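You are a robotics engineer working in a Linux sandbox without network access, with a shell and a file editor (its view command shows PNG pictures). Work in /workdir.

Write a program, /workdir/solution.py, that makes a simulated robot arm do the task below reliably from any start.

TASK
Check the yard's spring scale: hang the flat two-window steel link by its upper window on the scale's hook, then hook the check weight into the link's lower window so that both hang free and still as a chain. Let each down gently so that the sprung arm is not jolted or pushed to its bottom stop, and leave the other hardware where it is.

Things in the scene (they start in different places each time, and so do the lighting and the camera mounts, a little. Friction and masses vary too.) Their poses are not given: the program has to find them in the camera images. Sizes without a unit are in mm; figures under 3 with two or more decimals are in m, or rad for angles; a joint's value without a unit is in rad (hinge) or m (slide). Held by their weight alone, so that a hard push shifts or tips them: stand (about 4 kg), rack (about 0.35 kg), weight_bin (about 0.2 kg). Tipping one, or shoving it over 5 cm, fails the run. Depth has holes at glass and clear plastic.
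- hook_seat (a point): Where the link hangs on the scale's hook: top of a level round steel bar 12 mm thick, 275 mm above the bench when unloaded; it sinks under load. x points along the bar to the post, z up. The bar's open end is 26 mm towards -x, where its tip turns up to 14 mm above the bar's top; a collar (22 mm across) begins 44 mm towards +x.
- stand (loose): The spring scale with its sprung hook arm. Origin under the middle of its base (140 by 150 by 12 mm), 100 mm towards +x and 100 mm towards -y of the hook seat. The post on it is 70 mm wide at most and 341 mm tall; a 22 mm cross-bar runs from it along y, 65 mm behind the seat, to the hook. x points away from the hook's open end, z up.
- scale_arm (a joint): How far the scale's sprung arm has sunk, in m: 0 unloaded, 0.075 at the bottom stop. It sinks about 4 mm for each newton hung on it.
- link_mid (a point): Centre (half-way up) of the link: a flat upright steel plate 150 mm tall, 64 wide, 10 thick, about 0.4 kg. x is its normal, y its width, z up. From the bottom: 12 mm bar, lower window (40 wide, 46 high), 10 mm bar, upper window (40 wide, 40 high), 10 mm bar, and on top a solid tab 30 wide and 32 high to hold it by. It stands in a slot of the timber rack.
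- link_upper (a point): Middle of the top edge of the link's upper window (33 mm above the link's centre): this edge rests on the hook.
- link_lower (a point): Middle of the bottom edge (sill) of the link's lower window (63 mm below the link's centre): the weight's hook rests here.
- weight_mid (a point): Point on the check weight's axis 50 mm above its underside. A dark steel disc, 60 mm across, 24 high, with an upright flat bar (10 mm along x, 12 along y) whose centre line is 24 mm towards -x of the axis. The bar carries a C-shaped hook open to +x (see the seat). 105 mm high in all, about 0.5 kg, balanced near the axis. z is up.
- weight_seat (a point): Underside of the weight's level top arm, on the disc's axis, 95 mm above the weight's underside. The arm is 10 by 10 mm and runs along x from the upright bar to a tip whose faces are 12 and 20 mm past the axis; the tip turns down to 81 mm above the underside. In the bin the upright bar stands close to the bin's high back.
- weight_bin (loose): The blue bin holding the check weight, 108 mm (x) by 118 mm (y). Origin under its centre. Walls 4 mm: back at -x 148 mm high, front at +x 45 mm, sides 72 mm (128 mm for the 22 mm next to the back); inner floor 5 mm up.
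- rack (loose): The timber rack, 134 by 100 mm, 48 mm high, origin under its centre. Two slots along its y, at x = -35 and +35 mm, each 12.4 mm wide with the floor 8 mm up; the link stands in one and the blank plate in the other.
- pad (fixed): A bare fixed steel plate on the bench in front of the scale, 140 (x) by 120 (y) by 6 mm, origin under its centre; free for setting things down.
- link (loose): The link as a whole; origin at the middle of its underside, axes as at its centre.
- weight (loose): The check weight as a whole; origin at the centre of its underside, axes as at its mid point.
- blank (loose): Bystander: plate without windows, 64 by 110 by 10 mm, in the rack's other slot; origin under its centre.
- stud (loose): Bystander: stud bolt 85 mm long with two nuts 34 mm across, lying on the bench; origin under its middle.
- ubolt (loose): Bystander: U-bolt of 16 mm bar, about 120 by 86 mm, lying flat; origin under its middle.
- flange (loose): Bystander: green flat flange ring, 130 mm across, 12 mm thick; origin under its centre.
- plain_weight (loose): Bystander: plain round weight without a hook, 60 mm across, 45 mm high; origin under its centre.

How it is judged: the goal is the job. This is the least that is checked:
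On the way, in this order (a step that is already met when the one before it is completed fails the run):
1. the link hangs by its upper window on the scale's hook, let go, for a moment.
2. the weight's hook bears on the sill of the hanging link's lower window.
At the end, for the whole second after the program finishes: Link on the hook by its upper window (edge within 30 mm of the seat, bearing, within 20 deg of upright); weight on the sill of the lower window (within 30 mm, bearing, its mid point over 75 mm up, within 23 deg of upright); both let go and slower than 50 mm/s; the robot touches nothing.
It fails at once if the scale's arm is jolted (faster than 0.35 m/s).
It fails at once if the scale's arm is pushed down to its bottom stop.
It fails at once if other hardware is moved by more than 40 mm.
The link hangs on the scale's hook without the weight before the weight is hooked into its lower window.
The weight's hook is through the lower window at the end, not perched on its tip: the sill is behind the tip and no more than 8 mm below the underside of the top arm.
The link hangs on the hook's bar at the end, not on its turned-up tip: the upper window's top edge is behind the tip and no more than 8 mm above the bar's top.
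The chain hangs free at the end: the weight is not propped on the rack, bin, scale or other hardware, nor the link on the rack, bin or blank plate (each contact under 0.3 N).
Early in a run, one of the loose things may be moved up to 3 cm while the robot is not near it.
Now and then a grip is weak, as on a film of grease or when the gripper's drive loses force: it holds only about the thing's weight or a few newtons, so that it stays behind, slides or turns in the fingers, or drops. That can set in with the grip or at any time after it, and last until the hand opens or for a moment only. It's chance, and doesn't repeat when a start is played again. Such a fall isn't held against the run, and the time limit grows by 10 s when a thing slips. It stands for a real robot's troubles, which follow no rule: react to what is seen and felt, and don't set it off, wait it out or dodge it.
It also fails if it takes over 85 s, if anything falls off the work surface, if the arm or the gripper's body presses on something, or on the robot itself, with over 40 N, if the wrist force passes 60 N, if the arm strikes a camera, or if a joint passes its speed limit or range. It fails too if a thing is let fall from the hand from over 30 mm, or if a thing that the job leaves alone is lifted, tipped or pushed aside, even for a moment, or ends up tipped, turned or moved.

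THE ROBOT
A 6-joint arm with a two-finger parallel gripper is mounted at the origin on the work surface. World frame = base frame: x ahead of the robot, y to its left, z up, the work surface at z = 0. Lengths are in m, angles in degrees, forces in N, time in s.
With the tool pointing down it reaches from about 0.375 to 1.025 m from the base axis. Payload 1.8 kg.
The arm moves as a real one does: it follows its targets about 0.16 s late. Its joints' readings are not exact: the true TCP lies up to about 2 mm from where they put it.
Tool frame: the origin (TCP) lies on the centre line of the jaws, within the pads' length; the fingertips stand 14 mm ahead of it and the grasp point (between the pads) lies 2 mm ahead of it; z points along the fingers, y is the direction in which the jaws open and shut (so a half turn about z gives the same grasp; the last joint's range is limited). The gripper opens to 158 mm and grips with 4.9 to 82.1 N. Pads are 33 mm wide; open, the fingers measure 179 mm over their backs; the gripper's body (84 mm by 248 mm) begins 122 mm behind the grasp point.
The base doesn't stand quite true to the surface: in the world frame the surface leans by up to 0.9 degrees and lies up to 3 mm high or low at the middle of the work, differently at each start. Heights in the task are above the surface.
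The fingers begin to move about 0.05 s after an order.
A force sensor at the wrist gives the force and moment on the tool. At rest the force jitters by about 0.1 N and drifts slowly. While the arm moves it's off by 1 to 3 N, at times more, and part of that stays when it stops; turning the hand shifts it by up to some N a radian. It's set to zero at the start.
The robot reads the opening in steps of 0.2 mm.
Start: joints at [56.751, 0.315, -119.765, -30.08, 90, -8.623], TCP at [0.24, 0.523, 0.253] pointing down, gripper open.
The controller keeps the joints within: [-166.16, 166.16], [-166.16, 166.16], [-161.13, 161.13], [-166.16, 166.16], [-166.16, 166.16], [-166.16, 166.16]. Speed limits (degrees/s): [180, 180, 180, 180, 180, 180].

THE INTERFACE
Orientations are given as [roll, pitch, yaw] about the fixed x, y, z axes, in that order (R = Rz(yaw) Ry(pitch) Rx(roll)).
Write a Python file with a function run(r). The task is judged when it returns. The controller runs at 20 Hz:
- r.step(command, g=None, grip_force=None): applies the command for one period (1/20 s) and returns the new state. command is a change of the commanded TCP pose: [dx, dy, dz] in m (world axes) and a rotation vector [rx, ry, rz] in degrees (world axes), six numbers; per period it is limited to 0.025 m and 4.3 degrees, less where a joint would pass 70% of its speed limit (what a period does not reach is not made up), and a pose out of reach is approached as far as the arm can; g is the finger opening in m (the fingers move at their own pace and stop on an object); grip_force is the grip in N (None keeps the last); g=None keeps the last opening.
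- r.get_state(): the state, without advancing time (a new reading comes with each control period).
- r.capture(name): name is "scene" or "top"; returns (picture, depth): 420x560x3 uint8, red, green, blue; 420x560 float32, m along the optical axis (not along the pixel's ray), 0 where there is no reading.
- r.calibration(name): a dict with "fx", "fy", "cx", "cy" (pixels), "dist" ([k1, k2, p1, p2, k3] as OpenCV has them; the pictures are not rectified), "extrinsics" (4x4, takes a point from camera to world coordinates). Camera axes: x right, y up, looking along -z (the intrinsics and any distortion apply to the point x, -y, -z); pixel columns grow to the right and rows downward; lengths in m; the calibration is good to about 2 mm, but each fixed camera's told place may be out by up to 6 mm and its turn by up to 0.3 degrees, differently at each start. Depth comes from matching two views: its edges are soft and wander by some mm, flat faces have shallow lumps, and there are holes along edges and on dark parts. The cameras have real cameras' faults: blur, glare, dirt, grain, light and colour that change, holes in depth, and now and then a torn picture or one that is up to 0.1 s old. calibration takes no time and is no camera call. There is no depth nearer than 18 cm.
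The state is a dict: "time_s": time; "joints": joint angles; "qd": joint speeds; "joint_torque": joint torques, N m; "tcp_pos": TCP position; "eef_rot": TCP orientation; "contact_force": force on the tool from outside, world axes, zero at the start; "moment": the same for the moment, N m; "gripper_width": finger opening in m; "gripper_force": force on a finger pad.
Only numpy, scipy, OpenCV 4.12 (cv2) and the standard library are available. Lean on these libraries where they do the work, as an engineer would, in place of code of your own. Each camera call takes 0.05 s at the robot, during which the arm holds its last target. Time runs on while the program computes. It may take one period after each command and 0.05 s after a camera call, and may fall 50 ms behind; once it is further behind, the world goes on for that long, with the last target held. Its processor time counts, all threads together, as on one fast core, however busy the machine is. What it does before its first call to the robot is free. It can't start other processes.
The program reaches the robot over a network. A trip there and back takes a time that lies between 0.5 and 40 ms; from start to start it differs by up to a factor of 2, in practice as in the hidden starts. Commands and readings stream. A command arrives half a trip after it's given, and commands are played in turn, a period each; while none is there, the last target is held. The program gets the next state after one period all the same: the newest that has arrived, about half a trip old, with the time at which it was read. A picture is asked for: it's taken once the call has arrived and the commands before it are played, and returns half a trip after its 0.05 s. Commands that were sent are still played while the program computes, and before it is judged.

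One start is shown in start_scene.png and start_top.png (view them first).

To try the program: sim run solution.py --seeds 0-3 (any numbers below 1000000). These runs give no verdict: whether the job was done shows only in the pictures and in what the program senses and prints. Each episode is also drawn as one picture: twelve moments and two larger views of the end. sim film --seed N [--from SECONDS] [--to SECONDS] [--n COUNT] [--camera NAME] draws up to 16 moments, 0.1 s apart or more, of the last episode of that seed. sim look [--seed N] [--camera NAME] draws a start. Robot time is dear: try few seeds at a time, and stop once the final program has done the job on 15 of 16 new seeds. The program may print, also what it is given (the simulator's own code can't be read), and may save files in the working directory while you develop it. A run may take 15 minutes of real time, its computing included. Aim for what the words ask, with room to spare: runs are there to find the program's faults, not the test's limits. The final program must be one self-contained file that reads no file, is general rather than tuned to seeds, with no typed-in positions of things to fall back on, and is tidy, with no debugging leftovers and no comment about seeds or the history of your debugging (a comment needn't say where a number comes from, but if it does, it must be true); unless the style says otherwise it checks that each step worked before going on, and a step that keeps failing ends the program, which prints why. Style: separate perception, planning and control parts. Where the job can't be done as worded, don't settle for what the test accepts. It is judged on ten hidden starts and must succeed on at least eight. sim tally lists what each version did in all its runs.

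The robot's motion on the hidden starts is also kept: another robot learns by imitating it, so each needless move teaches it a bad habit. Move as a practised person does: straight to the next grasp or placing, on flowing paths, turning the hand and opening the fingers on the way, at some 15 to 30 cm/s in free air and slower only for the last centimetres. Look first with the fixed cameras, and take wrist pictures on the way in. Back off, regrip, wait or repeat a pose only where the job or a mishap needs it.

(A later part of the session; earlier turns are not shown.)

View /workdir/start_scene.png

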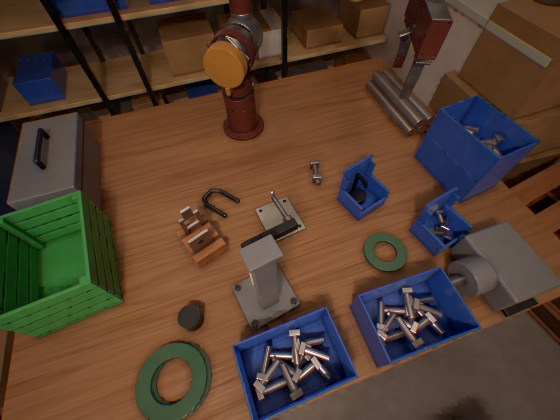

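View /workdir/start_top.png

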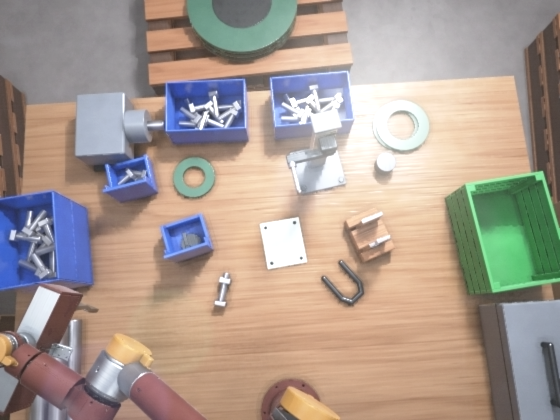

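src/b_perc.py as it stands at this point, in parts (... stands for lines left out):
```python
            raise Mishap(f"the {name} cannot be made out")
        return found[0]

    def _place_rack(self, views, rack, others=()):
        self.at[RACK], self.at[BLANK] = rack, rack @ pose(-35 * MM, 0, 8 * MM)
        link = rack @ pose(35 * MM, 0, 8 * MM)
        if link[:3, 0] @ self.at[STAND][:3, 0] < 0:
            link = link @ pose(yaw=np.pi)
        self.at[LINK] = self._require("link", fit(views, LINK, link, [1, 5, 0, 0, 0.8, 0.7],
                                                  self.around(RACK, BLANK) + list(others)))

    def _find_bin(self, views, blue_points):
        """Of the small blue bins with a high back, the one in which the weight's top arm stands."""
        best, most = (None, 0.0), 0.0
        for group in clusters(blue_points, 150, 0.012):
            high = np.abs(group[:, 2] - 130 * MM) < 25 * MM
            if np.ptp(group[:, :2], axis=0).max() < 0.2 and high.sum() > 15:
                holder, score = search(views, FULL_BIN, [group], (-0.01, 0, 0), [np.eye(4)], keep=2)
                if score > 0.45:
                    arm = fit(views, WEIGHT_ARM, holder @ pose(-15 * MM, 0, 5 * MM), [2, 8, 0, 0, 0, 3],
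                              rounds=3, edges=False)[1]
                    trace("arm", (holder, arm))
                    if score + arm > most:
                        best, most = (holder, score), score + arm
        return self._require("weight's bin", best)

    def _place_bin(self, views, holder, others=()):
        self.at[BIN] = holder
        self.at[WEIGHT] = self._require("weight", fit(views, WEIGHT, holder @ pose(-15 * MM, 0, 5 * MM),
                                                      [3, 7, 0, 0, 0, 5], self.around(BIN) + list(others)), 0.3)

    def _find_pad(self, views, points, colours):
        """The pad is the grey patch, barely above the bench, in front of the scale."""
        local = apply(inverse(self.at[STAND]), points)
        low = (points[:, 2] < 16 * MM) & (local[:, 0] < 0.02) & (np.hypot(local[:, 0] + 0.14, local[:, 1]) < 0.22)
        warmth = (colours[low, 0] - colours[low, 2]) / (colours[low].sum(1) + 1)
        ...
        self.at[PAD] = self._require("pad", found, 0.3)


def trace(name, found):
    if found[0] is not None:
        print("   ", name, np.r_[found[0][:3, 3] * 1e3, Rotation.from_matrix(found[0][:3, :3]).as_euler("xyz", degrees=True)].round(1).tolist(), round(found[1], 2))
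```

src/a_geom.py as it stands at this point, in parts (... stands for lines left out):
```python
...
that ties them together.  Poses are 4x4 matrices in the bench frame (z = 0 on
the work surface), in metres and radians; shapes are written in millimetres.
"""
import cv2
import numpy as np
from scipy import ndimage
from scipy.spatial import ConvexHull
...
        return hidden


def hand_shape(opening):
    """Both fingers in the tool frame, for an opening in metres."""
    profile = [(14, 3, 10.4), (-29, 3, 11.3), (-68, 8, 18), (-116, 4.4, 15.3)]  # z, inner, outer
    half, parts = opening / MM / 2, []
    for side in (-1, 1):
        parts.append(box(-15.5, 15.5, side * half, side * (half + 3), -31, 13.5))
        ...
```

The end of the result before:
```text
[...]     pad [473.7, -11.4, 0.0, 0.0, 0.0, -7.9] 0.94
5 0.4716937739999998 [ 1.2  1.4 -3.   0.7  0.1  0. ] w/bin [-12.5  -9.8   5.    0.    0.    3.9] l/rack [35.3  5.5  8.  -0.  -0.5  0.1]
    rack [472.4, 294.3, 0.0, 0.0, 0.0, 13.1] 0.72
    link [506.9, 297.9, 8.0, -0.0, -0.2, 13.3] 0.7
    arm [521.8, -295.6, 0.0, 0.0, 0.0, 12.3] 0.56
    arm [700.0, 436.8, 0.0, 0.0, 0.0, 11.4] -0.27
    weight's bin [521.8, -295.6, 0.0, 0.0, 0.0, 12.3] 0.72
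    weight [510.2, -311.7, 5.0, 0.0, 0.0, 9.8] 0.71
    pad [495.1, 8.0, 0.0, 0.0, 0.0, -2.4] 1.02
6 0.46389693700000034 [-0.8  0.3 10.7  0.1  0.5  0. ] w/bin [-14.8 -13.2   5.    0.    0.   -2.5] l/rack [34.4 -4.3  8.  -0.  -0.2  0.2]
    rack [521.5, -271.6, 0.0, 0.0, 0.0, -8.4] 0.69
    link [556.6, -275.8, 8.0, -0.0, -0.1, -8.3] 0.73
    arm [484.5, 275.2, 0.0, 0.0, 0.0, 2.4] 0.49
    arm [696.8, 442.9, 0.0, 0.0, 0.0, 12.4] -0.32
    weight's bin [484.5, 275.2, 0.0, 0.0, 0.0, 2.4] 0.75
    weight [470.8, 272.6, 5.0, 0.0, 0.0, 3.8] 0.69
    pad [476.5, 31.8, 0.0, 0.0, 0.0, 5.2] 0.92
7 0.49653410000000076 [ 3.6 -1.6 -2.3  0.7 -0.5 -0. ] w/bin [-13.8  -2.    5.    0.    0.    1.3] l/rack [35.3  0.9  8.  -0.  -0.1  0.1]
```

```bash
cd /workdir; python3 - <<'E'
s=open('src/b_perc.py').read()
s=s.replace('''                    trace("arm", (holder, arm))\n''','').replace("[2, 8, 0, 0, 0, 3]","[2, 12, 0, 0, 0, 3]")
a=s.index("    def _place_rack");b=s.index("    def _find_bin")
s=s[:a]+'''    def _place_rack(self, views, rack, others=()):
        slots = pose(35 * MM, 0, 8 * MM), pose(-35 * MM, 0, 8 * MM)
        plates = [(LINK, rack @ slots[0]), (BLANK, rack @ slots[1])]
        rack = fit(views, RACK, rack, [1.5, 2.5, 0, 0, 0, 1.5], plates + list(others))[0]
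        self.at[RACK], self.at[BLANK] = rack, rack @ slots[1]
        link = rack @ slots[0]
        if link[:3, 0] @ self.at[STAND][:3, 0] < 0:
            link = link @ pose(yaw=np.pi)
        self.at[LINK] = self._require("link", fit(views, LINK, link, [1, 6, 0, 0, 1.2, 0.7],
                                                  self.around(RACK, BLANK) + list(others)))

'''+s[b:]
a=s.index("    def _place_bin");b=s.index("    def _find_pad")
s=s[:a]+'''    def _place_bin(self, views, holder, others=()):
        self.at[BIN] = holder
        others = self.around(BIN) + list(others)
        rough = fit(views, WEIGHT, holder @ pose(-15 * MM, 0, 5 * MM), [4, 12, 0, 0, 0, 5], others,
                    rounds=4, edges=False)[0]
        self.at[WEIGHT] = self._require("weight", fit(views, WEIGHT, rough, [2.5, 2.5, 0, 0, 0, 5], others))

'''+s[b:]
s=s.replace('''

def trace(''','''
    def find_hand(self, view, tool, opening, doubt, others=()):
        """Where the fingers really are; returns the tool's pose and the hand's shapes."""
        fingers = hand_shape(round(opening / MM))
        others = [(PALM, tool)] + self.around(STAND, HOOK) + list(others)
        seen, score = fit([view], fingers, tool, [doubt] * 3 + [0] * 3, others)
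        trace("hand err", (inverse(tool) @ seen, score))
        if score < 0.4:
            seen = tool
        return seen, [(fingers, seen), (PALM, seen)]

    def find_link_in_rack(self, views, hand):
        others = hand + self.around(STAND, HOOK)
        self._place_rack(views, self._require("rack", follow(views, FULL_RACK, self.at[RACK], others)), others)

    def find_weight_in_bin(self, views, hand):
        others = hand + self.around(STAND, HOOK, LINK)
        self._place_bin(views, self._require("bin", follow(views, BIN, self.at[BIN], others)), others)

    def find_empty_scale(self, views, hand):
        found = follow(views, SCALE, self.at[STAND], hand, (0.08, -0.07, 0))
        self.at[STAND] = self.at[HOOK] = self._require("scale", found)

    def find_held(self, views, shape, expected, tool, hand):
        """A thing in the fingers, where it may have slid or turned."""
        pivot = apply(inverse(expected), tool[:3, 3])
        others = hand + self.around(STAND, HOOK) + (self.around(LINK) if shape is WEIGHT else [])
        near = fit(views, shape, expected, [1.5, 0.7, 1.5, 0.3, 1, 1], others, pivot)
        far = fit(views, shape, expected, [5, 0, 8, 0, 12, 0], others, pivot, rounds=5, edges=False)[0]
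        far = fit(views, shape, far, [2, 0.7, 2, 0.3, 2.5, 1], others, pivot)
        trace("held near", (inverse(expected) @ near[0], near[1]))
        trace("held far", (inverse(expected) @ far[0], far[1]))
        self.at[shape] = self._require("thing in the hand", far if far[1] > near[1] + 0.03 else near)

    def find_hanging_link(self, views, others):
        """The sunken hook and the link on it."""
        self.at[HOOK], score = fit(views, HOOK, self.at[HOOK], [0, 0, 6, 0, 0, 0],
                                   others + self.around(STAND, LINK), rounds=5)
        trace("hook", (self.at[HOOK], score))
        link = self.at[LINK]
        link = shifted(link, UP * (self.at[HOOK][2, 3] - (link @ LINK_UPPER)[2, 3]))
        self.at[LINK] = self._require("hanging link", fit(
            views, LINK, link, [3, 2, 0, 2, 1, 3], others + self.around(STAND, HOOK), LINK_UPPER[:3, 3]))
        trace("link on hook", (inverse(self.at[HOOK]) @ self.at[LINK] @ LINK_UPPER, 0))

    def find_hanging_weight(self, views, others):
        self.at[WEIGHT] = self._require("hanging weight", fit(
            views, WEIGHT, self.at[WEIGHT], [3, 3, 3, 2, 3, 3], others + self.around(STAND, HOOK, LINK),
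            WEIGHT_SEAT[:3, 3]))
        trace("weight on sill", (inverse(self.at[LINK] @ LINK_SILL) @ self.at[WEIGHT] @ WEIGHT_SEAT, 0))


def trace(''')
open('src/b_perc.py','w').write(s)
s=open('src/a_geom.py').read()
s=s.replace("def hand_shape","@lru_cache(None)\ndef hand_shape").replace("for an opening in metres","for an opening in mm").replace("opening / MM / 2","opening / 2").replace("import cv2\n","from functools import lru_cache\n\nimport cv2\n",1)
open('src/a_geom.py','w').write(s)
E
cat > src/c_plan.py <<'E'


# ======================================================================
# Planning
# ======================================================================

FREE, CARRY, NEAR, GENTLE = 0.30, 0.25, 0.10, 0.05   # speeds, m/s
ACCELERATION = 0.7                                   # m/s^2
PERIOD = 0.05
TURN_ARM = 0.25                                      # m of path that a turn of 1 rad counts for
DOWNWARD = pose(roll=np.pi)

# Tool poses in the frame of the thing held.
LINK_GRASP = pose(z=136 * MM) @ DOWNWARD             # across the tab's edges
WEIGHT_TOP_GRASP = pose(2 * MM, 0, 96 * MM) @ DOWNWARD


def weight_back_grasp(tilt):
    """By the upright bar from behind, with the fingers clear of the hook's throat."""
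    finger_corner = pose(-11 * MM, 0, 72 * MM, pitch=-tilt)
    return finger_corner @ pose(-16.5 * MM, 0, 14 * MM) @ DOWNWARD


def elbow_angle(tool):
    """How far the elbow is folded for a tool pose."""
    shoulder, upper_arm, forearm, side, wrist, hand = 0.3041, 0.4517, 0.423, 0.0862, 0.1999, 0.2913
    point = tool[:3, 3] - hand * tool[:3, 2]
    base = np.arctan2(point[1], point[0]) - np.arcsin(min(1, side / np.hypot(*point[:2])))
    axis = np.array([-np.sin(base), np.cos(base), 0])
    outward = np.cross(tool[:3, 2], axis)
    span = point - side * axis - wrist * outward / np.linalg.norm(outward) - shoulder * UP
    return np.arccos(np.clip((span @ span - upper_arm ** 2 - forearm ** 2) / (2 * upper_arm * forearm), -1, 1))


def back_grasp_for(weight):
    """The most tilted grasp from behind that leaves the elbow some room."""
    for tilt in range(28, 17, -1):
        grasp = weight_back_grasp(tilt * DEG)
        if elbow_angle(weight @ grasp) < 157 * DEG:
            return grasp
    return None


def place_on_pad(pad, seat):
    """Where to stand the weight on the pad: facing the hook, and as near it as the hand has room."""
    spots = apply(pad, np.array([(x, y, 6) for x in range(-33, 34, 3) for y in range(-24, 25, 3)]) * MM)
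    local = apply(inverse(seat), spots)
    ahead = local[:, 0] + 85 * MM
    cost = np.where(ahead > 0, 10 * ahead, -ahead) + 0.2 * np.abs(local[:, 1])
    return pose(*spots[cost.argmin()], yaw=heading(seat))


def trajectory(start, waypoints):
    """One tool pose a period through waypoints (pose, speed up to it, radius that rounds it off)."""
    def coordinates(T):
        return np.r_[T[:3, 3], TURN_ARM * Rotation.from_matrix((T @ DOWNWARD)[:3, :3]).as_euler("xyz")]

    corners = np.array([coordinates(start)] + [coordinates(w[0]) for w in waypoints])
    legs = np.diff(corners, axis=0)
    lengths = np.linalg.norm(legs, axis=1) + 1e-9
    share = np.linspace(0, 1, 41)[1:, None]
    path, limit = [corners[:1]], [[0.0]]
    for k, (_, speed, radius) in enumerate(waypoints):
        corner, last = corners[k + 1], k == len(waypoints) - 1
        room = np.linalg.norm(corner - path[-1][-1])
        enter = corner if last else corner - legs[k] / lengths[k] * min(radius, 0.95 * room)
        path.append(path[-1][-1] * (1 - share) + enter * share)
        limit.append(np.full(len(share), speed))
        if not last:
            leave = corner + legs[k + 1] * min(radius / lengths[k + 1], 0.5)
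            path.append(enter * (1 - share) ** 2 + corner * 2 * share * (1 - share) + leave * share ** 2)
            limit.append(np.linspace(speed, waypoints[k + 1][1], len(share)))
    path, speed = np.vstack(path), np.concatenate(limit)
    steps = np.linalg.norm(np.diff(path, axis=0), axis=1) + 1e-9
    bend = np.linalg.norm(np.diff(np.diff(path, axis=0) / steps[:, None], axis=0), axis=1)
    curvature = 2 * bend / (steps[1:] + steps[:-1]) + 1e-9
    speed[1:-1] = np.minimum(speed[1:-1], np.sqrt(ACCELERATION / curvature))
    speed[-1] = 0
    for k, step in enumerate(steps):
        speed[k + 1] = min(speed[k + 1], np.sqrt(speed[k] ** 2 + 2 * ACCELERATION * step))
    for k, step in reversed(list(enumerate(steps))):
        speed[k] = min(speed[k], np.sqrt(speed[k + 1] ** 2 + 2 * ACCELERATION * step))
    times = np.r_[0, np.cumsum(2 * steps / (speed[1:] + speed[:-1]))]
    ticks = np.linspace(0, times[-1], int(times[-1] / PERIOD) + 2)[1:]
    samples = np.array([np.interp(ticks, times, column) for column in path.T]).T
    return [pose(*s[:3], *s[3:] / TURN_ARM) @ DOWNWARD for s in samples]
E
cat > src/d_ctrl.py <<'E'


# ======================================================================
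# Control
# ======================================================================

GRIP_FORCE = 60.0
START_TARGET = pose(0.2394, 0.5229, 0.2526, np.pi, 0, 65.374 * DEG)   # from the start joints


class Arm:
    """Moves the tool in the bench frame, and watches the wrist force and the grip."""

    def __init__(self, robot, bench):
        self.robot, self.bench = robot, bench
        self.state = robot.get_state()
        self.target = START_TARGET
        self.forces = [self.state["contact_force"]]
        self.opening = None
        self.held_width = None

    def _measured(self):
        return pose(*self.state["tcp_pos"], *np.radians(self.state["eef_rot"]))

    @property
    def tool(self):
        return inverse(self.bench) @ self._measured()

    @property
    def aim(self):
        return inverse(self.bench) @ self.target

    @property
    def width(self):
        return self.state["gripper_width"]

    def force(self, periods=3):
        return np.mean(self.forces[-periods:], 0)

    def register(self, seen):
        """Shift the bench frame so that the tool is where the camera sees it."""
        self.bench = self.bench @ pose(*(self.tool[:3, 3] - seen[:3, 3]))

    def step(self, aim=None):
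        target = self.target if aim is None else self.bench @ aim
        change = np.r_[target[:3, 3] - self.target[:3, 3], turn_between(self.target, target) / DEG]
        self.state = self.robot.step(change, self.opening, GRIP_FORCE)
        self.target = target
        self.forces.append(self.state["contact_force"])
        if self.held_width and self.width < self.held_width - 5 * MM:
            self.held_width = None
            raise Mishap("the thing slipped out of the fingers")

    def move(self, *waypoints, opening=None, limit=15.0):
        """Follow the waypoints; stops and raises Mishap if the force changes by more than limit."""
        if opening is not None:
            self.opening = opening
        before = self.force()
        for aim in trajectory(self.aim, waypoints):
            self.step(aim)
            if np.linalg.norm(self.force(2) - before) > limit:
                self.halt()
                raise Mishap("the hand met something")

    def halt(self):
        """Take the target back to where the tool is."""
        here = self.tool
        while np.linalg.norm(gap := here[:3, 3] - self.aim[:3, 3]) > 0.1 * MM:
            self.step(shifted(self.aim, gap * min(1, 0.018 / np.linalg.norm(gap))))

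    def settle(self, within=0.7 * MM):
        """Wait for the arm to catch up with its target."""
        for _ in range(14):
            self.step()
            error = np.linalg.norm(self.target[:3, 3] - self.state["tcp_pos"])
            if error < within:
                return
        if error > 2 * MM:
            self.target = self._measured()

    def grip(self, width):
        """Close the fingers on something of the given width."""
        self.opening, still = 0.0, 0
        for k in range(30):
            before = self.width
            self.step()
            still = still + 1 if k > 2 and abs(self.width - before) < 0.3 * MM else 0
            if still == 2:
                break
        if abs(self.width - width) > 4 * MM:
            raise Mishap(f"the fingers closed to {self.width / MM:.0f} mm, not {width / MM:.0f} mm")
        self.held_width = self.width

    def release(self, opening):
        clear = min(self.width + 8 * MM, opening - MM)
        self.opening, self.held_width = opening, None
        for _ in range(15):
            self.step()
            if self.width > clear:
                return

    def unload_on_spring(self, empty, travel=10 * MM):
        """Sink with the scale's arm until the wrist carries only the empty hand."""
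        start = self.aim
        for _ in range(40):
            load = empty[2] - self.force()[2]
            wanted = self.tool[2, 3] - load * SINK_PER_NEWTON
            if abs(load) < 0.25 and abs(wanted - self.aim[2, 3]) < MM:
                return
            height = self.aim[2, 3] + np.clip(0.4 * (wanted - self.aim[2, 3]), -1.5 * MM, 1.5 * MM)
            self.step(shifted(start, UP * np.clip(height - start[2, 3], -travel, travel)))
        if abs(load) > 1.2:
            raise Mishap("the scale did not take the load")

    def set_down(self, empty, travel=10 * MM):
        """Creep down until the surface carries most of what is held."""
        start = self.aim
        for depth in np.arange(0, travel, 0.6 * MM):
            self.step(shifted(start, -UP * depth))
            if self.force(2)[2] > empty[2] - 1.0:
                self.halt()
                return
        raise Mishap("the weight did not meet the pad")
E
cat > src/e_job.py <<'E'


# ======================================================================
# The job
# ======================================================================

LINK_OPENING, WEIGHT_OPENING = 52 * MM, 32 * MM


class Job:
    def __init__(self, robot):
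        self.eyes = Perception(robot)
        self.at = self.eyes.at
        self.arm = Arm(robot, self.eyes.survey())
        self.doubt = 5.0
        self.empty = None

    def look(self, both=False, others=()):
        """Pause, take pictures and register the hand; returns the views and the hand's shapes."""
        arm, eyes = self.arm, self.eyes
        arm.settle(1.2 * MM)
        views = [eyes.side.look()] + ([eyes.top.look(1)] if both else [])
        arm.step()
        seen, hand = eyes.find_hand(views[0], arm.tool, arm.width, self.doubt, others)
        arm.register(seen)
        self.doubt = 1.5
        return views, hand

    def weigh(self):
        for _ in range(2):
            self.arm.step()
        print("t", self.arm.state["time_s"], "F", self.arm.force(2).round(2), self.arm.width, self.arm.state["gripper_force"])
        return self.arm.force(2)

    def hang_link(self):
        arm, eyes, at = self.arm, self.eyes, self.at
        arm.move((shifted(at[LINK] @ LINK_GRASP, 48 * MM * UP), FREE, 0), opening=LINK_OPENING)
        views, hand = self.look(others=eyes.around(LINK))
        eyes.find_link_in_rack(views, hand)
        eyes.find_empty_scale(views, hand)
        self.empty = self.weigh()
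        grasp = at[LINK] @ LINK_GRASP
        arm.move((shifted(grasp, 34 * MM * UP), NEAR, 0.008), (grasp, NEAR, 0))
        arm.settle(1.5 * MM)
        arm.grip(30 * MM)
        held = inverse(at[LINK]) @ arm.tool

        def tool_for(x, y, z):
            return at[STAND] @ pose(x * MM, y * MM, z * MM) @ inverse(LINK_UPPER) @ held

        side = np.sign((inverse(at[STAND]) @ at[LINK])[1, 3])
        arm.move((shifted(grasp, 45 * MM * UP), 0.15, 0.01), (shifted(grasp, 175 * MM * UP), CARRY, 0.07),
                 (tool_for(-72, 50 * side, 21), CARRY, 0.05), (tool_for(-60, 0, 21), CARRY, 0))
        views, hand = self.look(others=[(LINK, arm.aim @ inverse(held))])
        eyes.find_held(views, LINK, arm.tool @ inverse(held), arm.tool, hand)
        eyes.find_empty_scale(views, hand)
        held = inverse(at[LINK]) @ arm.tool
        load = (self.empty - self.weigh())[2]
        arm.move((tool_for(-42, 0, 21), NEAR, 0.005), (tool_for(0, 0, 21), NEAR, 0.012),
                 (tool_for(0, 0, 1 - load * 4), GENTLE, 0), limit=9)
        arm.settle()
        z = arm.aim[2, 3]
        arm.unload_on_spring(self.empty)
        print("load", load, "trim", (arm.aim[2, 3] - z) * 1e3, arm.force() - self.empty)
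        at[LINK] = arm.tool @ inverse(held)
        at[HOOK] = shifted(at[STAND], -UP * load * SINK_PER_NEWTON)
        arm.release(LINK_OPENING)

    def fetch_weight(self):
        arm, eyes, at = self.arm, self.eyes, self.at
        hover = shifted(at[WEIGHT] @ WEIGHT_TOP_GRASP, 72 * MM * UP)
        back = -at[STAND][:3, 0]
        arm.move((shifted(arm.aim, 0.06 * back + 0.025 * UP), CARRY, 0.025),
                 (shifted(hover, 0.09 * UP), FREE, 0.09), (hover, FREE, 0))
        arm.opening = WEIGHT_OPENING
        views, hand = self.look(both=True, others=eyes.around(LINK))
        eyes.find_hanging_link(views, hand)
        eyes.find_weight_in_bin(views[:1], hand)
        self.empty = self.weigh()
        grasp = at[WEIGHT] @ WEIGHT_TOP_GRASP
        arm.move((shifted(grasp, 55 * MM * UP), 0.15, 0.008), (shifted(grasp, 25 * MM * UP), 0.15, 0.008), (grasp, NEAR, 0))
        arm.settle(1.5 * MM)
        arm.grip(10 * MM)
        held = inverse(at[WEIGHT]) @ arm.tool
        spot = place_on_pad(at[PAD], at[STAND])
        place = spot @ held
        arm.move((shifted(grasp, 125 * MM * UP), 0.2, 0.045), (shifted(place, 115 * MM * UP), CARRY, 0.08),
                 (shifted(place, 4 * MM * UP), CARRY, 0))
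        arm.set_down(self.empty)
        print("set down", (arm.tool[2, 3] - place[2, 3]) * 1e3)
        arm.release(WEIGHT_OPENING)
        at[WEIGHT] = spot

    def hang_weight(self):
        arm, eyes, at = self.arm, self.eyes, self.at
        held = back_grasp_for(at[WEIGHT])
        grasp = at[WEIGHT] @ held
        arm.move((grasp, 0.2, 0))
        arm.settle()
        self.empty = self.weigh()
        print(arm.state["joints"], elbow_angle(grasp) / DEG)
        arm.grip(12 * MM)

        def tool_for(x, z):
            edge = at[LINK] @ LINK_UPPER
            sill = pose(*edge[:3, 3], yaw=heading(edge)) @ inverse(LINK_UPPER) @ LINK_SILL
            return sill @ pose(x * MM, 0, z * MM) @ inverse(WEIGHT_SEAT) @ held

        arm.move((shifted(grasp, 50 * MM * UP), 0.2, 0.04), (tool_for(-48, 23), 0.2, 0))
        views, hand = self.look(both=True, others=eyes.around(LINK) + [(WEIGHT, arm.aim @ inverse(held))])
        eyes.find_held(views, WEIGHT, arm.tool @ inverse(held), arm.tool, hand)
        eyes.find_hanging_link(views, hand + eyes.around(WEIGHT))
        held = inverse(at[WEIGHT]) @ arm.tool
        load = (self.empty - self.weigh())[2]
        arm.move((tool_for(-33, 23), NEAR, 0.005), (tool_for(0, 23), NEAR, 0.008),
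                 (tool_for(0, 1 - load * 4), GENTLE, 0), limit=10)
        arm.settle()
        z = arm.aim[2, 3]
        arm.unload_on_spring(self.empty)
        print("load", load, "trim", (arm.aim[2, 3] - z) * 1e3, arm.force() - self.empty)
        at[WEIGHT] = arm.tool @ inverse(held)
        at[HOOK] = shifted(at[HOOK], -UP * load * SINK_PER_NEWTON)
        arm.release(WEIGHT_OPENING + 0.01)
        arm.move((shifted(arm.aim, -0.06 * at[STAND][:3, 0] + 0.04 * UP), 0.2, 0))
        views, hand = self.look(both=True, others=eyes.around(LINK))
        eyes.find_hanging_link(views, hand + eyes.around(WEIGHT))
        eyes.find_hanging_weight(views, hand)


def run(r):
    job = Job(r)
    job.hang_link()
    job.fetch_weight()
    job.hang_weight()
E
cat > logwrap.txt <<'E'


_run = run
def run(r):
    import pickle, os
    key = "%.5f" % r.calibration("top")["extrinsics"][0][3]
    log = {"cal": {c: r.calibration(c) for c in ("top", "scene")}, "st": [], "cap": []}
    class P:
        def calibration(s, c): return r.calibration(c)
        def get_state(s): return r.get_state()
        def step(s, c, g=None, f=None):
            o = r.step(c, g, f); log["st"].append({**o, "cmd": c, "g": g}); return o
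        def capture(s, c):
            o = r.capture(c); log["cap"].append((c, r.get_state(), o)); return o
    print("key", key)
    try:
        _run(P())
    finally:
        d = "data/run_" + key; os.makedirs(d, exist_ok=True)
        for f in os.listdir(d): os.remove(d + "/" + f)
        for i, c in enumerate(log.pop("cap")): pickle.dump(c, open(d + "/c%03d.pkl" % i, "wb"))
        pickle.dump(log, open(d + "/log.pkl", "wb"))
E
cat > mk.sh <<'E'
cat src/*.py logwrap.txt > trial.py
E
sh mk.sh; python3 - <<'E'
import numpy as np
q=np.radians([56.751,0.315,-119.765,-30.08]);t2=q[1];t3=t2-q[2];t4=t3+q[3]
r=.4517*np.sin(t2)+.423*np.sin(t3)+.1999*np.sin(t4);z=.3041+.4517*np.cos(t2)+.423*np.cos(t3)+.1999*np.cos(t4)-.2913
print(r*np.cos(q[0])-.0862*np.sin(q[0]),r*np.sin(q[0])+.0862*np.cos(q[0]),z)
E
sim run trial.py --seeds 0-1
```

```text
0.23956188487273072 0.5226258379364546 0.25248188846161645
seed 0: ran (25.87 s, 0.56 s of it while the program computed)
  peaks (forces smoothed over 0.04 s; joint_speed as a share of its limit): {'wrist_N': 8.68, 'joint_speed': 0.68}
  printed:
    key 0.27722
        scale [652.7, -4.2, 275.0, 0.0, 0.0, -14.4] 0.78
        scale [652.7, -5.4, 275.0, 0.0, 0.0, -14.1] 0.89
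        rack [530.7, 249.9, 0.0, 0.0, 0.0, -18.5] 0.7
        link [565.5, 241.1, 8.0, -0.0, -0.3, -19.7] 0.72
        weight's bin [508.6, -253.9, 0.0, 0.0, 0.0, -14.7] 0.7
        weight [498.8, -232.9, 5.0, 0.0, 0.0, -5.7] 0.72
        pad [490.8, 31.2, 0.0, 0.0, 0.0, 4.3] 0.87
        hand err [-2.0, 1.3, -5.5, -0.0, 0.0, -0.0] 0.84
        rack [531.2, 249.5, 0.0, 0.0, 0.0, -17.9] 0.79
        link [565.2, 241.5, 8.0, 0.0, -0.5, -19.6] 0.82
        scale [652.8, -5.1, 275.0, 0.0, 0.0, -14.1] 0.87
    t 3.5917 F [ 0.17 -0.93 -1.34] 0.052088999999999996 0.0
        hand err [0.8, -0.2, 0.8, -0.0, 0.0, 0.0] 0.86
        held near [-3.4, 0.6, -0.6, 0.2, 1.4, -0.8] 0.9
        held far [-3.6, 0.7, -0.6, 0.2, 1.6, -0.5] 0.9
        thing in the hand [592.3, 11.1, 186.3, 0.2, 1.4, -14.8] 0.9
        scale [655.0, -23.1, 275.0, 0.0, 0.0, -13.6] 0.86
    t 7.4083 F [ 0.4  -0.83 -4.93] 0.029535 59.99121844768524
    load 3.592262958211695 trim -0.8680404237213502 [ 1.06326979 -0.2844425  -0.217791  ]
        hand err [0.5, -0.8, -0.0, 0.0, 0.0, -0.0] 0.86
        hook [655.0, -23.1, 259.1, 0.0, 0.0, -13.6] 0.8
        hanging link [655.8, -21.9, 151.1, 1.7, 0.1, -13.4] 0.71
        link on hook [0.8, -1.7, 0.0, 1.7, 0.1, 0.2] 0
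        bin [508.8, -254.7, 0.0, 0.0, 0.0, -14.0] 0.88
        weight [499.3, -232.8, 5.0, 0.0, 0.0, -4.8] 0.79
    t 12.6417 F [ 0.34 -0.71 -1.02] 0.032041 0.0
    set down -0.20964259677305752
    t 18.7917 F [ 0.47 -1.02 -0.65] 0.032041 0.0
    [  -6.35370855   37.28521102 -155.63985796 -130.50627852   87.06589952
        6.63615271] 155.64627468560445
        hand err [-1.9, 0.5, 1.3, -0.0, 0.0, -0.0] 0.91
        held near [2.0, -0.5, 0.1, 0.0, 0.2, -0.6] 0.72
        held far [1.9, -0.6, -0.2, 0.0, 0.1, -0.6] 0.72
        thing in the hand [609.2, -15.5, 88.8, 0.0, 0.2, -14.0] 0.72
        hook [655.0, -23.1, 258.6, 0.0, 0.0, -13.6] 0.8
        hanging link [655.3, -21.5, 150.7, 1.5, 0.1, -14.1] 0.75
        link on hook [0.2, -1.2, 0.0, 1.5, 0.1, -0.5] 0
    t 20.975 F [ 0.32 -0.87 -5.63] 0.011456 59.998725056648254
    load 4.972516432430249 trim 0.0 [-0.30004143  0.07317378 -0.23293739]
        hand err [-0.6, 0.9, -0.2, 0.0, 0.0, -0.0] 0.93
        hook [655.0, -23.1, 240.1, 0.0, 0.0, -13.6] 0.79
        hanging link [656.1, -20.6, 132.2, 2.0, 0.0, -13.4] 0.73
        link on hook [0.6, -1.1, 0.0, 2.0, 0.0, 0.2] 0
        hanging weight [655.7, -21.1, 49.2, 3.1, 0.5, -14.4] 0.76
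        weight on sill [0.5, -5.4, 0.0, 1.1, 0.5, -1.0] 0
seed 1: ran (27.63 s, 0.58 s of it while the program computed)
  peaks (forces smoothed over 0.04 s; joint_speed as a share of its limit): {'wrist_N': 9.31, 'joint_speed': 0.61}
  printed:
    key 0.29386
        scale [597.3, 32.6, 275.0, 0.0, 0.0, 12.6] 0.79
        scale [603.4, 25.3, 275.0, 0.0, 0.0, 13.1] 0.81
        rack [513.3, -299.7, 0.0, 0.0, 0.0, -176.1] 0.66
        link [477.9, -306.2, 8.0, -0.0, 0.1, 2.7] 0.74
        weight's bin [497.6, 289.8, 0.0, 0.0, 0.0, -2.6] 0.72
        weight [484.8, 292.1, 5.0, 0.0, 0.0, -8.3] 0.62
        pad [484.8, -5.5, 0.0, 0.0, 0.0, -1.5] 0.99
        hand err [-0.7, -4.2, 4.5, 0.0, 0.0, 0.0] 0.83
        rack [514.1, -300.4, 0.0, 0.0, 0.0, -176.6] 0.68
        link [478.3, -306.1, 8.0, 0.0, -0.0, 1.8] 0.74
        scale [614.1, 49.5, 275.0, 0.0, 0.0, 12.6] 0.78
    t 4.7333 F [-0.34  0.11 -0.02] 0.052088999999999996 0.0
        hand err [-1.5, 0.9, -1.4, 0.0, 0.0, 0.0] 0.79
        held near [-0.8, -1.1, -0.8, -0.1, 0.5, 0.3] 0.81
        held far [-1.0, -1.1, -0.9, -0.2, 0.7, 0.4] 0.81
        thing in the hand [554.0, 33.4, 188.5, -0.1, 0.5, 12.8] 0.81
        scale [614.6, 49.5, 275.0, 0.0, 0.0, 12.5] 0.75
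    t 8.9667 F [-0.57 -0.08 -3.62] 0.029535 59.99968349933624
    load 3.596918194111141 trim 0.0 [ 0.7507216  -0.08440971 -0.19344668]
        hand err [0.1, -0.3, -0.8, 0.0, 0.0, 0.0] 0.8
        hook [614.6, 49.5, 260.1, 0.0, 0.0, 12.5] 0.72
        hanging link [614.8, 51.8, 152.1, 1.1, 0.0, 12.5] 0.69
        link on hook [0.6, 0.2, -0.0, 1.1, 0.0, 0.0] 0
        bin [497.4, 289.8, 0.0, 0.0, 0.0, -1.7] 0.83
        weight [485.4, 291.7, 5.0, 0.0, 0.0, -10.7] 0.7
    t 14.0583 F [-0.36  0.06 -0.07] 0.032041 0.0
    set down 0.5588293325362731
    t 20.3583 F [-0.44 -0.06 -0.23] 0.032041 0.0
    [ -15.66691314   28.252878   -156.59286025 -115.6762763   100.96183327
      -26.0796587 ] 156.8330183496065
        hand err [-0.4, 0.2, 0.5, 0.0, 0.0, 0.0] 0.75
        held near [0.2, 0.5, -1.5, 0.0, 0.7, 0.3] 0.7
        held far [0.3, 0.3, -1.6, 0.0, -0.1, 0.2] 0.69
        thing in the hand [568.3, 39.6, 89.6, 0.0, 0.7, 12.8] 0.7
        hook [614.6, 49.5, 259.8, 0.0, 0.0, 12.5] 0.73
        hanging link [614.5, 51.1, 151.8, 0.7, -0.1, 12.9] 0.68
        link on hook [0.0, 0.4, 0.0, 0.7, -0.1, 0.5] 0
    t 22.5167 F [-0.58 -0.15 -5.96] 0.011456 59.9869966506958
    load 5.726985147044969 trim -1.6840385443923496 [ 0.65150137  0.15011701 -0.23678545]
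        hand err [0.1, -0.9, -1.7, -0.0, 0.0, 0.0] 0.81
        hook [614.6, 49.5, 235.5, 0.0, 0.0, 12.5] 0.71
        hanging link [614.3, 51.1, 127.6, 1.2, 0.3, 13.2] 0.68
        link on hook [0.5, -0.6, -0.0, 1.2, 0.3, 0.7] 0
        hanging weight [615.4, 50.1, 45.7, 0.5, 1.1, 12.4] 0.62
        weight on sill [2.6, -1.7, 1.2, -0.7, 0.8, -0.8] 0
seed 0 drawn, picture: /workdir/pics/film_13_0.png
seed 1 drawn, picture: /workdir/pics/film_13_1.png
2 run
```

View /workdir/pics/film_13_0.png

```bash
cd /workdir; cat > sig.py <<'E'
import pickle,sys,numpy as np
np.set_printoptions(suppress=True,linewidth=170)
L=pickle.load(open(f'data/run_{sys.argv[1]}/log.pkl','rb'))['st']
for s in L[::int(sys.argv[4]) if len(sys.argv)>4 else 1]:
    if float(sys.argv[2])<=s['time_s']<=float(sys.argv[3]): print("%.2f"%s['time_s'],(s['tcp_pos']*1e3).round(1),s['contact_force'].round(1),s['moment'].round(2),round(s['gripper_width']*1e3,1),round(s['gripper_force'],1))
E
python3 sig.py 0.27722 13 25.9 2
```

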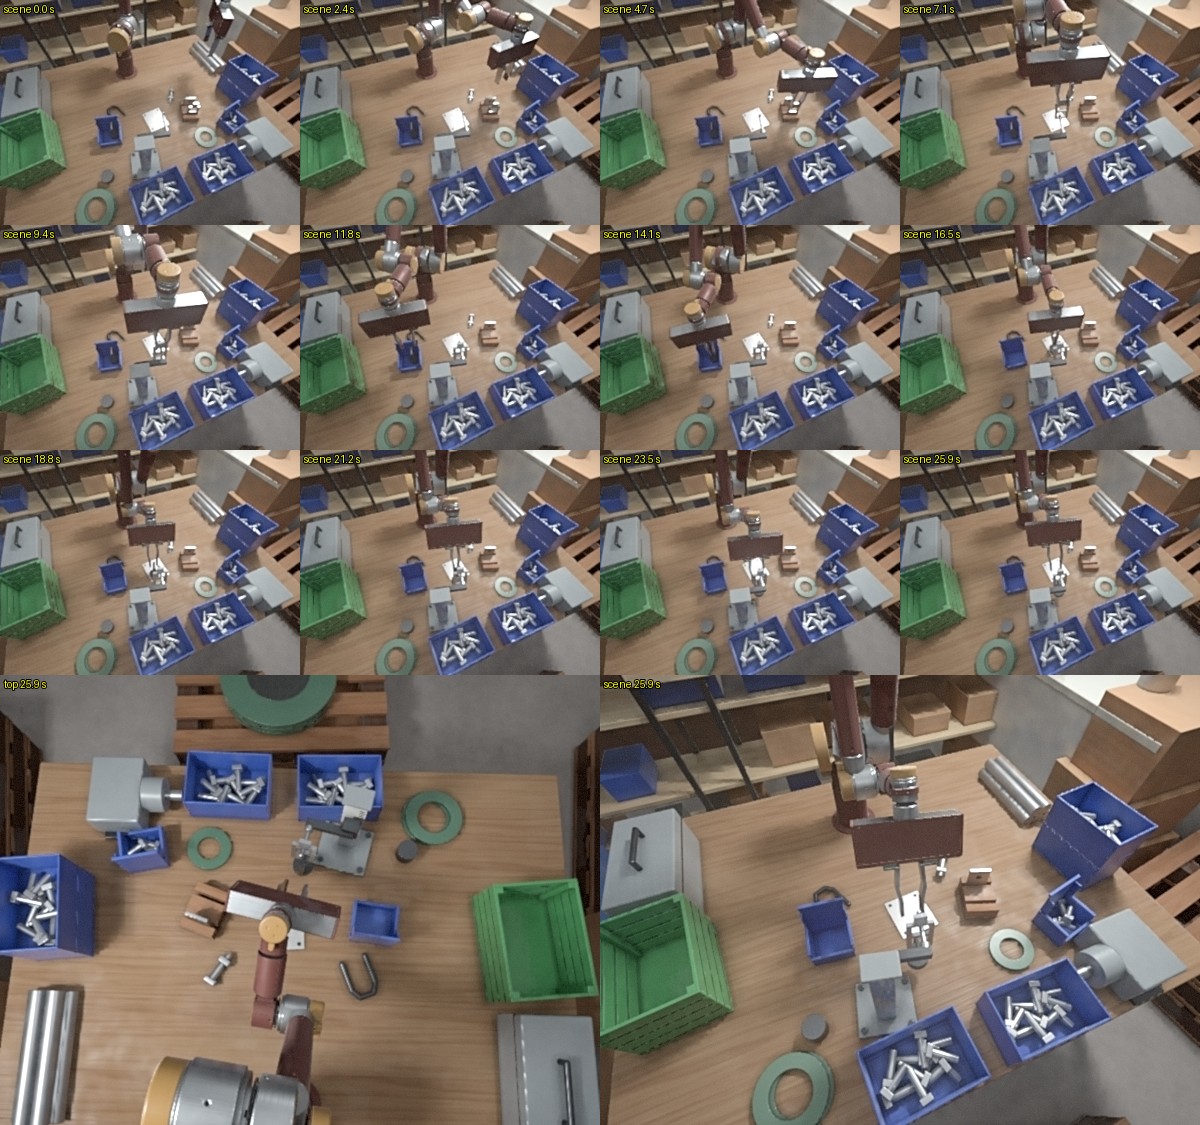

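```text
13.09 [ 502.6 -234.2  146.2] [ 1.2 -0.4 -1.2] [-0.12 -0.01 -0.01] 32.0 0.0
13.19 [ 502.2 -234.   131.9] [ 0.5 -0.5 -0.9] [-0.13 -0.02 -0.01] 32.0 0.0
13.29 [ 502.  -233.8  119.7] [ 0.8 -0.8 -2.5] [-0.11  0.01 -0.02] 32.0 0.0
13.39 [ 502.  -233.9  109.8] [ 1.2 -1.1 -1.7] [-0.13 -0.01 -0.01] 32.0 0.0
13.49 [ 501.5 -233.5  103.1] [-0.5 -0.5 -2.4] [-0.11  0.04  0.  ] 32.0 0.0
13.59 [ 502.2 -233.9  102.1] [ 0.5 -0.9 -1.7] [-0.12  0.   -0.01] 27.2 0.0
13.69 [ 502.8 -234.2  102.4] [-0.1  0.6  0.8] [0.02 0.17 0.05] 9.7 60.0
13.79 [ 502.8 -234.3  102.4] [ 0.  -1.  -1.4] [-0.16  0.04  0.01] 9.7 60.0
13.89 [ 502.8 -234.2  102.4] [ 0.7 -0.8 -1.1] [-0.22 -0.06  0.01] 9.7 60.0
13.99 [ 502.6 -234.1  102.4] [ 1.6 -1.9 -3.1] [-0.51 -0.36  0.  ] 9.7 60.0
14.09 [ 497.8 -230.8  104.1] [-1.6 -0.4 -7.8] [-0.23 -0.    0.01] 9.7 60.0
14.19 [ 497.  -229.9  116.1] [-0.6 -0.2 -7.8] [-0.1   0.07 -0.01] 9.7 60.0
14.29 [ 499.2 -231.4  135.6] [ 1.2 -0.5 -4.7] [-0.23 -0.13 -0.02] 9.7 60.0
14.39 [ 499.4 -231.6  154.7] [ 0.8 -1.7 -5.8] [-0.19 -0.02  0.  ] 9.7 60.0
14.49 [ 499.5 -231.4  174. ] [ 0.5  0.  -5.3] [-0.13 -0.06 -0.01] 9.7 60.0
14.59 [ 499.4 -231.5  192.8] [ 0.6 -1.8 -4.9] [-0.36  0.01 -0.02] 9.7 60.0
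14.69 [ 500.4 -225.8  207.1] [ 0.7 -2.  -4.6] [-0.25 -0.12  0.  ] 9.7 60.0
14.79 [ 501.1 -215.2  215.9] [-0.3 -4.  -4.4] [-0.75  0.07 -0.  ] 9.7 60.0
14.89 [ 505.5 -197.3  222. ] [-0.3 -2.9 -6.9] [-0.21 -0.06 -0.01] 9.7 60.0
14.99 [ 510.  -176.7  225.3] [-0.3 -2.8 -4.6] [-0.41 -0.16  0.01] 9.7 60.0
15.09 [ 511.7 -151.6  223.5] [-1.2  0.9 -6.2] [-0.02  0.01 -0.01] 9.7 60.0
15.19 [ 513.9 -127.7  222.6] [ 1.8 -0.7 -5. ] [-0.17 -0.01 -0.02] 9.7 60.0
15.29 [ 516.3 -103.4  221.8] [ 0.1  0.1 -6.5] [-0.12 -0.03 -0.  ] 9.7 60.0
15.39 [518.3 -79.2 220.6] [ 1.5 -3.  -4.5] [-0.15 -0.05 -0.  ] 9.7 60.0
15.49 [520.2 -55.2 218.7] [-0.9 -1.2 -5.1] [-0.12  0.06 -0.  ] 9.7 60.0
15.59 [524.6 -32.6 216.4] [ 2.  -1.1 -3.7] [ 0.08 -0.19 -0.03] 9.7 60.0
15.69 [526.4 -15.1 207. ] [ 1.3 -0.9 -6. ] [ 0.02 -0.02 -0.01] 9.7 60.0
15.79 [527.4  -3.2 193.3] [ 1.9  0.6 -5.1] [ 0.08  0.02 -0.  ] 9.7 60.0
15.89 [529.    2.7 176.3] [ 1.7 -0.  -5.2] [ 0.01 -0.05  0.  ] 9.7 60.0
15.99 [528.9   4.6 154.6] [ 0.  -0.8 -5.1] [-0.12 -0.06 -0.01] 9.7 60.0
16.09 [527.4   5.3 133.9] [ 1.4 -0.3 -7. ] [-0.1   0.02 -0.  ] 9.7 60.0
16.19 [527.2   5.4 120. ] [ 1.1 -1.2 -7.6] [-0.16 -0.02 -0.03] 9.7 60.0
16.29 [527.6   5.5 112.9] [ 0.6 -1.9 -6.9] [-0.18  0.02 -0.01] 9.7 60.0
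16.39 [529.2   6.2 111.2] [-0.1 -1.5 -5.5] [-0.14 -0.04 -0.  ] 9.7 60.0
16.49 [530.    6.7 110.1] [ 0.7 -0.9 -5.4] [-0.17 -0.04 -0.01] 9.7 60.0
16.59 [529.5   7.4 108.1] [-0.  -1.  -6.1] [-0.12  0.   -0.02] 9.7 60.0
16.69 [529.3   7.8 106.4] [-0.1 -0.5 -5.7] [-0.12 -0.01 -0.01] 9.7 60.0
16.79 [529.6   8.  105.4] [-0.5 -0.3 -2.6] [-0.06  0.27 -0.01] 9.7 60.0
16.89 [531.    7.7 105.3] [-1.3 -0.4  4.3] [-0.01  0.93 -0.03] 9.7 60.0
16.99 [531.    7.7 105.1] [ 0.7 -1.4 -0.8] [-0.15  0.    0.01] 14.5 0.0
17.09 [530.8   7.9 104.9] [ 0.6 -1.1 -0.6] [-0.12  0.02 -0.  ] 29.5 0.0
17.19 [530.7   7.7 104.8] [ 0.8 -1.4 -1.1] [-0.13  0.   -0.  ] 31.7 0.0
17.29 [530.2   7.8 104.7] [ 0.9 -1.3 -1. ] [-0.15 -0.03 -0.02] 32.0 0.0
17.39 [529.2   8.3 104.9] [ 1.4 -1.2 -0.7] [-0.14  0.01 -0.02] 32.0 0.0
17.49 [525.5   9.4 102.4] [ 1.4 -0.5 -1.8] [-0.11  0.15 -0.02] 32.0 0.0
17.59 [520.5  10.8  98.9] [ 0.3 -0.3 -1.6] [-0.05  0.32 -0.  ] 32.0 0.0
17.69 [516.   12.1  95.8] [-0.8 -0.7 -0.9] [-0.01  0.45 -0.01] 32.0 0.0
17.79 [511.4  13.4  92.7] [ 0.4 -1.8 -0.2] [0.03 0.55 0.  ] 32.0 0.0
17.89 [506.3  14.6  88.9] [ 0.5  0.9 -1.2] [ 0.05  0.7  -0.01] 32.0 0.0
17.99 [501.8  15.6  85.7] [-1.2  0.  -1.8] [ 0.08  0.79 -0.  ] 32.0 0.0
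18.09 [499.6  16.1  84.5] [-0.6 -0.8 -0.7] [ 0.09  0.81 -0.  ] 32.0 0.0
18.19 [499.1  16.3  84.9] [-0.  -1.6 -1.4] [ 0.08  0.78 -0.01] 32.0 0.0
18.29 [498.6  16.3  86.1] [ 0.7 -1.2 -0.6] [ 0.07  0.79 -0.01] 32.0 0.0
18.39 [497.7  16.4  86.6] [ 0.5 -0.9 -0.4] [ 0.06  0.82 -0.01] 32.0 0.0
18.49 [496.9  16.5  86.5] [ 0.4 -1.  -0.8] [ 0.06  0.78 -0.01] 32.0 0.0
18.59 [496.4  16.5  86.3] [ 0.2 -0.8 -0.5] [ 0.05  0.78 -0.02] 32.0 0.0
18.69 [496.   16.5  86.1] [ 0.4 -0.9 -0.9] [ 0.05  0.79 -0.  ] 32.0 0.0
18.79 [495.8  16.5  85.9] [ 0.5 -1.  -0.7] [ 0.07  0.77 -0.02] 32.0 0.0
18.89 [495.7  16.6  85.8] [ 0.5 -0.9 -0.8] [ 0.05  0.78 -0.02] 27.2 0.0
18.99 [495.6  16.5  85.8] [ 0.2 -1.3 -0.7] [ 0.06  0.81 -0.02] 11.5 60.0
19.09 [495.6  16.5  85.8] [ 0.4 -1.3 -0.8] [ 0.05  0.76 -0.03] 11.5 60.0
19.19 [495.6  16.5  85.8] [ 0.7 -1.2 -0.8] [ 0.03  0.72 -0.03] 11.5 60.0
19.29 [494.9  16.6  85.9] [ 0.7 -1.2 -5.2] [0.19 1.09 0.02] 11.5 60.0
19.39 [492.9  17.   89.9] [-0.5 -0.5 -8.4] [0.37 1.7  0.02] 11.5 60.0
19.49 [494.2  16.6 102.2] [ 0.1 -1.4 -6.6] [ 0.21  1.61 -0.03] 11.5 60.0
19.59 [496.8  16.6 117.2] [-1.5 -0.1 -5.6] [ 0.21  1.7  -0.04] 11.5 60.0
19.69 [505.7  15.4 130.7] [-1.4 -0.6 -6.6] [0.31 1.57 0.02] 11.5 60.0
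19.79 [520.2  11.6 141.9] [-0.6 -0.6 -5.3] [0.23 1.42 0.  ] 11.5 60.0
19.89 [536.1   7.2 149.2] [-1.4 -1.9 -5.9] [ 0.22  1.46 -0.  ] 11.5 60.0
19.99 [551.6   2.7 155.8] [ 1.8 -1.5 -4.9] [ 0.17  1.31 -0.  ] 11.5 60.0
20.09 [563.1  -0.6 160.6] [ 2.2 -2.  -5.5] [ 0.17  1.25 -0.01] 11.5 60.0
20.19 [570.3  -2.8 163.7] [ 0.9 -0.9 -4.9] [0.24 1.38 0.05] 11.5 60.0
20.29 [574.4  -5.  166.6] [ 0.8 -1.1 -4.7] [ 0.17  1.36 -0.01] 11.5 60.0
20.39 [576.   -6.1 167.8] [ 0.4 -0.7 -5.3] [ 0.26  1.46 -0.01] 11.5 60.0
20.49 [577.1  -7.2 168.8] [-0.1 -1.  -5.5] [ 0.21  1.47 -0.02] 11.5 60.0
20.59 [577.8  -7.7 169.5] [ 0.9 -0.9 -5.6] [0.23 1.48 0.  ] 11.5 60.0
20.88 [578.6  -8.1 170.3] [ 0.5 -1.  -5.4] [ 0.24  1.49 -0.  ] 11.5 60.0
20.98 [578.7  -8.1 170.4] [ 0.4 -0.9 -5.6] [0.22 1.49 0.  ] 11.5 60.0
21.07 [578.8  -8.2 170.4] [ 0.3 -0.8 -5.6] [ 0.23  1.52 -0.  ] 11.5 60.0
21.18 [580.4  -8.3 171.1] [-0.7 -1.1 -6.2] [0.28 1.74 0.01] 11.5 60.0
21.27 [587.7  -9.3 174.5] [ 0.2  0.  -4. ] [ 0.23  1.46 -0.01] 11.5 60.0
21.38 [596.7 -10.9 174.8] [-0.4 -0.8 -4.9] [ 0.19  1.45 -0.03] 11.5 60.0
21.48 [605.3 -12.  173.2] [-0.1 -1.1 -5.2] [0.27 1.55 0.02] 11.5 60.0
21.57 [614.4 -13.5 172.4] [-0.   0.6 -5.4] [0.27 1.44 0.02] 11.5 60.0
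21.68 [621.3 -15.5 170.1] [ 1.2 -1.  -3.5] [ 0.12  1.15 -0.03] 11.5 60.0
21.77 [621.8 -15.9 161.8] [ 0.6  0.3 -6.5] [ 0.27  1.56 -0.  ] 11.5 60.0
21.88 [622.7 -16.2 157.5] [ 0.7 -1.2 -5.1] [0.25 1.43 0.02] 11.5 60.0
21.98 [623.5 -16.5 154. ] [-0.1 -0.9 -4.8] [ 0.23  1.46 -0.  ] 11.5 60.0
22.07 [623.9 -16.6 149.4] [ 0.4 -1.4 -4.8] [0.23 1.5  0.02] 11.5 60.0
22.18 [624.8 -16.8 145.9] [ 0.5 -0.9 -4. ] [ 0.16  1.21 -0.02] 11.5 60.0
22.27 [625.1 -16.9 141.5] [-0.  -0.9 -2.6] [0.16 1.17 0.01] 11.5 60.0
22.38 [625.5 -17.  137.1] [ 0.3 -0.  -1.6] [ 0.11  0.97 -0.01] 11.5 60.0
22.48 [625.2 -17.  132.8] [-0.  -1.1 -1.9] [ 0.11  0.93 -0.04] 11.5 60.0
22.57 [625.2 -16.9 131.1] [-0.  -0.8 -1.3] [ 0.11  0.91 -0.02] 11.5 60.0
22.68 [625.4 -17.  131.3] [ 0.2 -1.3 -0.9] [ 0.06  0.86 -0.02] 11.5 60.0
22.77 [625.4 -17.  131.2] [ 0.2 -1.1 -1.1] [ 0.1   0.87 -0.04] 11.5 60.0
22.88 [625.4 -17.  131.2] [ 0.3 -0.8 -0.9] [ 0.08  0.85 -0.02] 11.5 60.0
22.98 [625.3 -17.  131.1] [ 0.1 -0.8 -1. ] [ 0.09  0.86 -0.04] 11.5 60.0
23.07 [625.3 -17.  131. ] [ 0.2 -1.1 -0.7] [ 0.08  0.83 -0.01] 11.5 60.0
23.18 [625.4 -17.  131. ] [ 0.1 -0.8 -0.8] [ 0.07  0.8  -0.  ] 16.3 0.0
23.27 [625.2 -17.  130.9] [ 0.3 -0.9 -0.6] [ 0.06  0.77 -0.  ] 37.1 0.0
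23.38 [624.  -16.8 130. ] [ 1.  -0.8 -0.4] [ 0.06  0.74 -0.01] 41.3 0.0
23.48 [619.4 -16.4 129.4] [ 0.8 -1.8 -2.9] [ 0.09  0.83 -0.02] 41.9 0.0
23.57 [612.  -15.3 137.1] [ 2.9 -0.7 -1.4] [0.07 0.69 0.01] 42.1 0.0
23.68 [599.1 -13.7 146.7] [-2.5 -0.5 -1.6] [0.08 0.78 0.  ] 42.1 0.0
23.77 [585.4 -11.1 157.4] [0.2 0.6 1.1] [ 0.1   0.82 -0.  ] 42.1 0.0
23.88 [574.8  -8.6 165.6] [-0.3 -1.  -0.1] [ 0.08  0.84 -0.02] 42.1 0.0
23.98 [568.9  -6.9 169.6] [ 0.4 -1.6 -0.5] [ 0.06  0.85 -0.03] 42.1 0.0
24.07 [566.9  -5.5 170.2] [ 0.3 -0.4 -1.6] [ 0.05  0.81 -0.  ] 42.1 0.0
24.18 [566.3  -4.5 170. ] [ 0.5 -0.9 -0.8] [0.07 0.79 0.01] 42.1 0.0
24.27 [566.1  -3.8 169.8] [ 0.7 -1.  -0.6] [ 0.05  0.79 -0.02] 42.1 0.0
```

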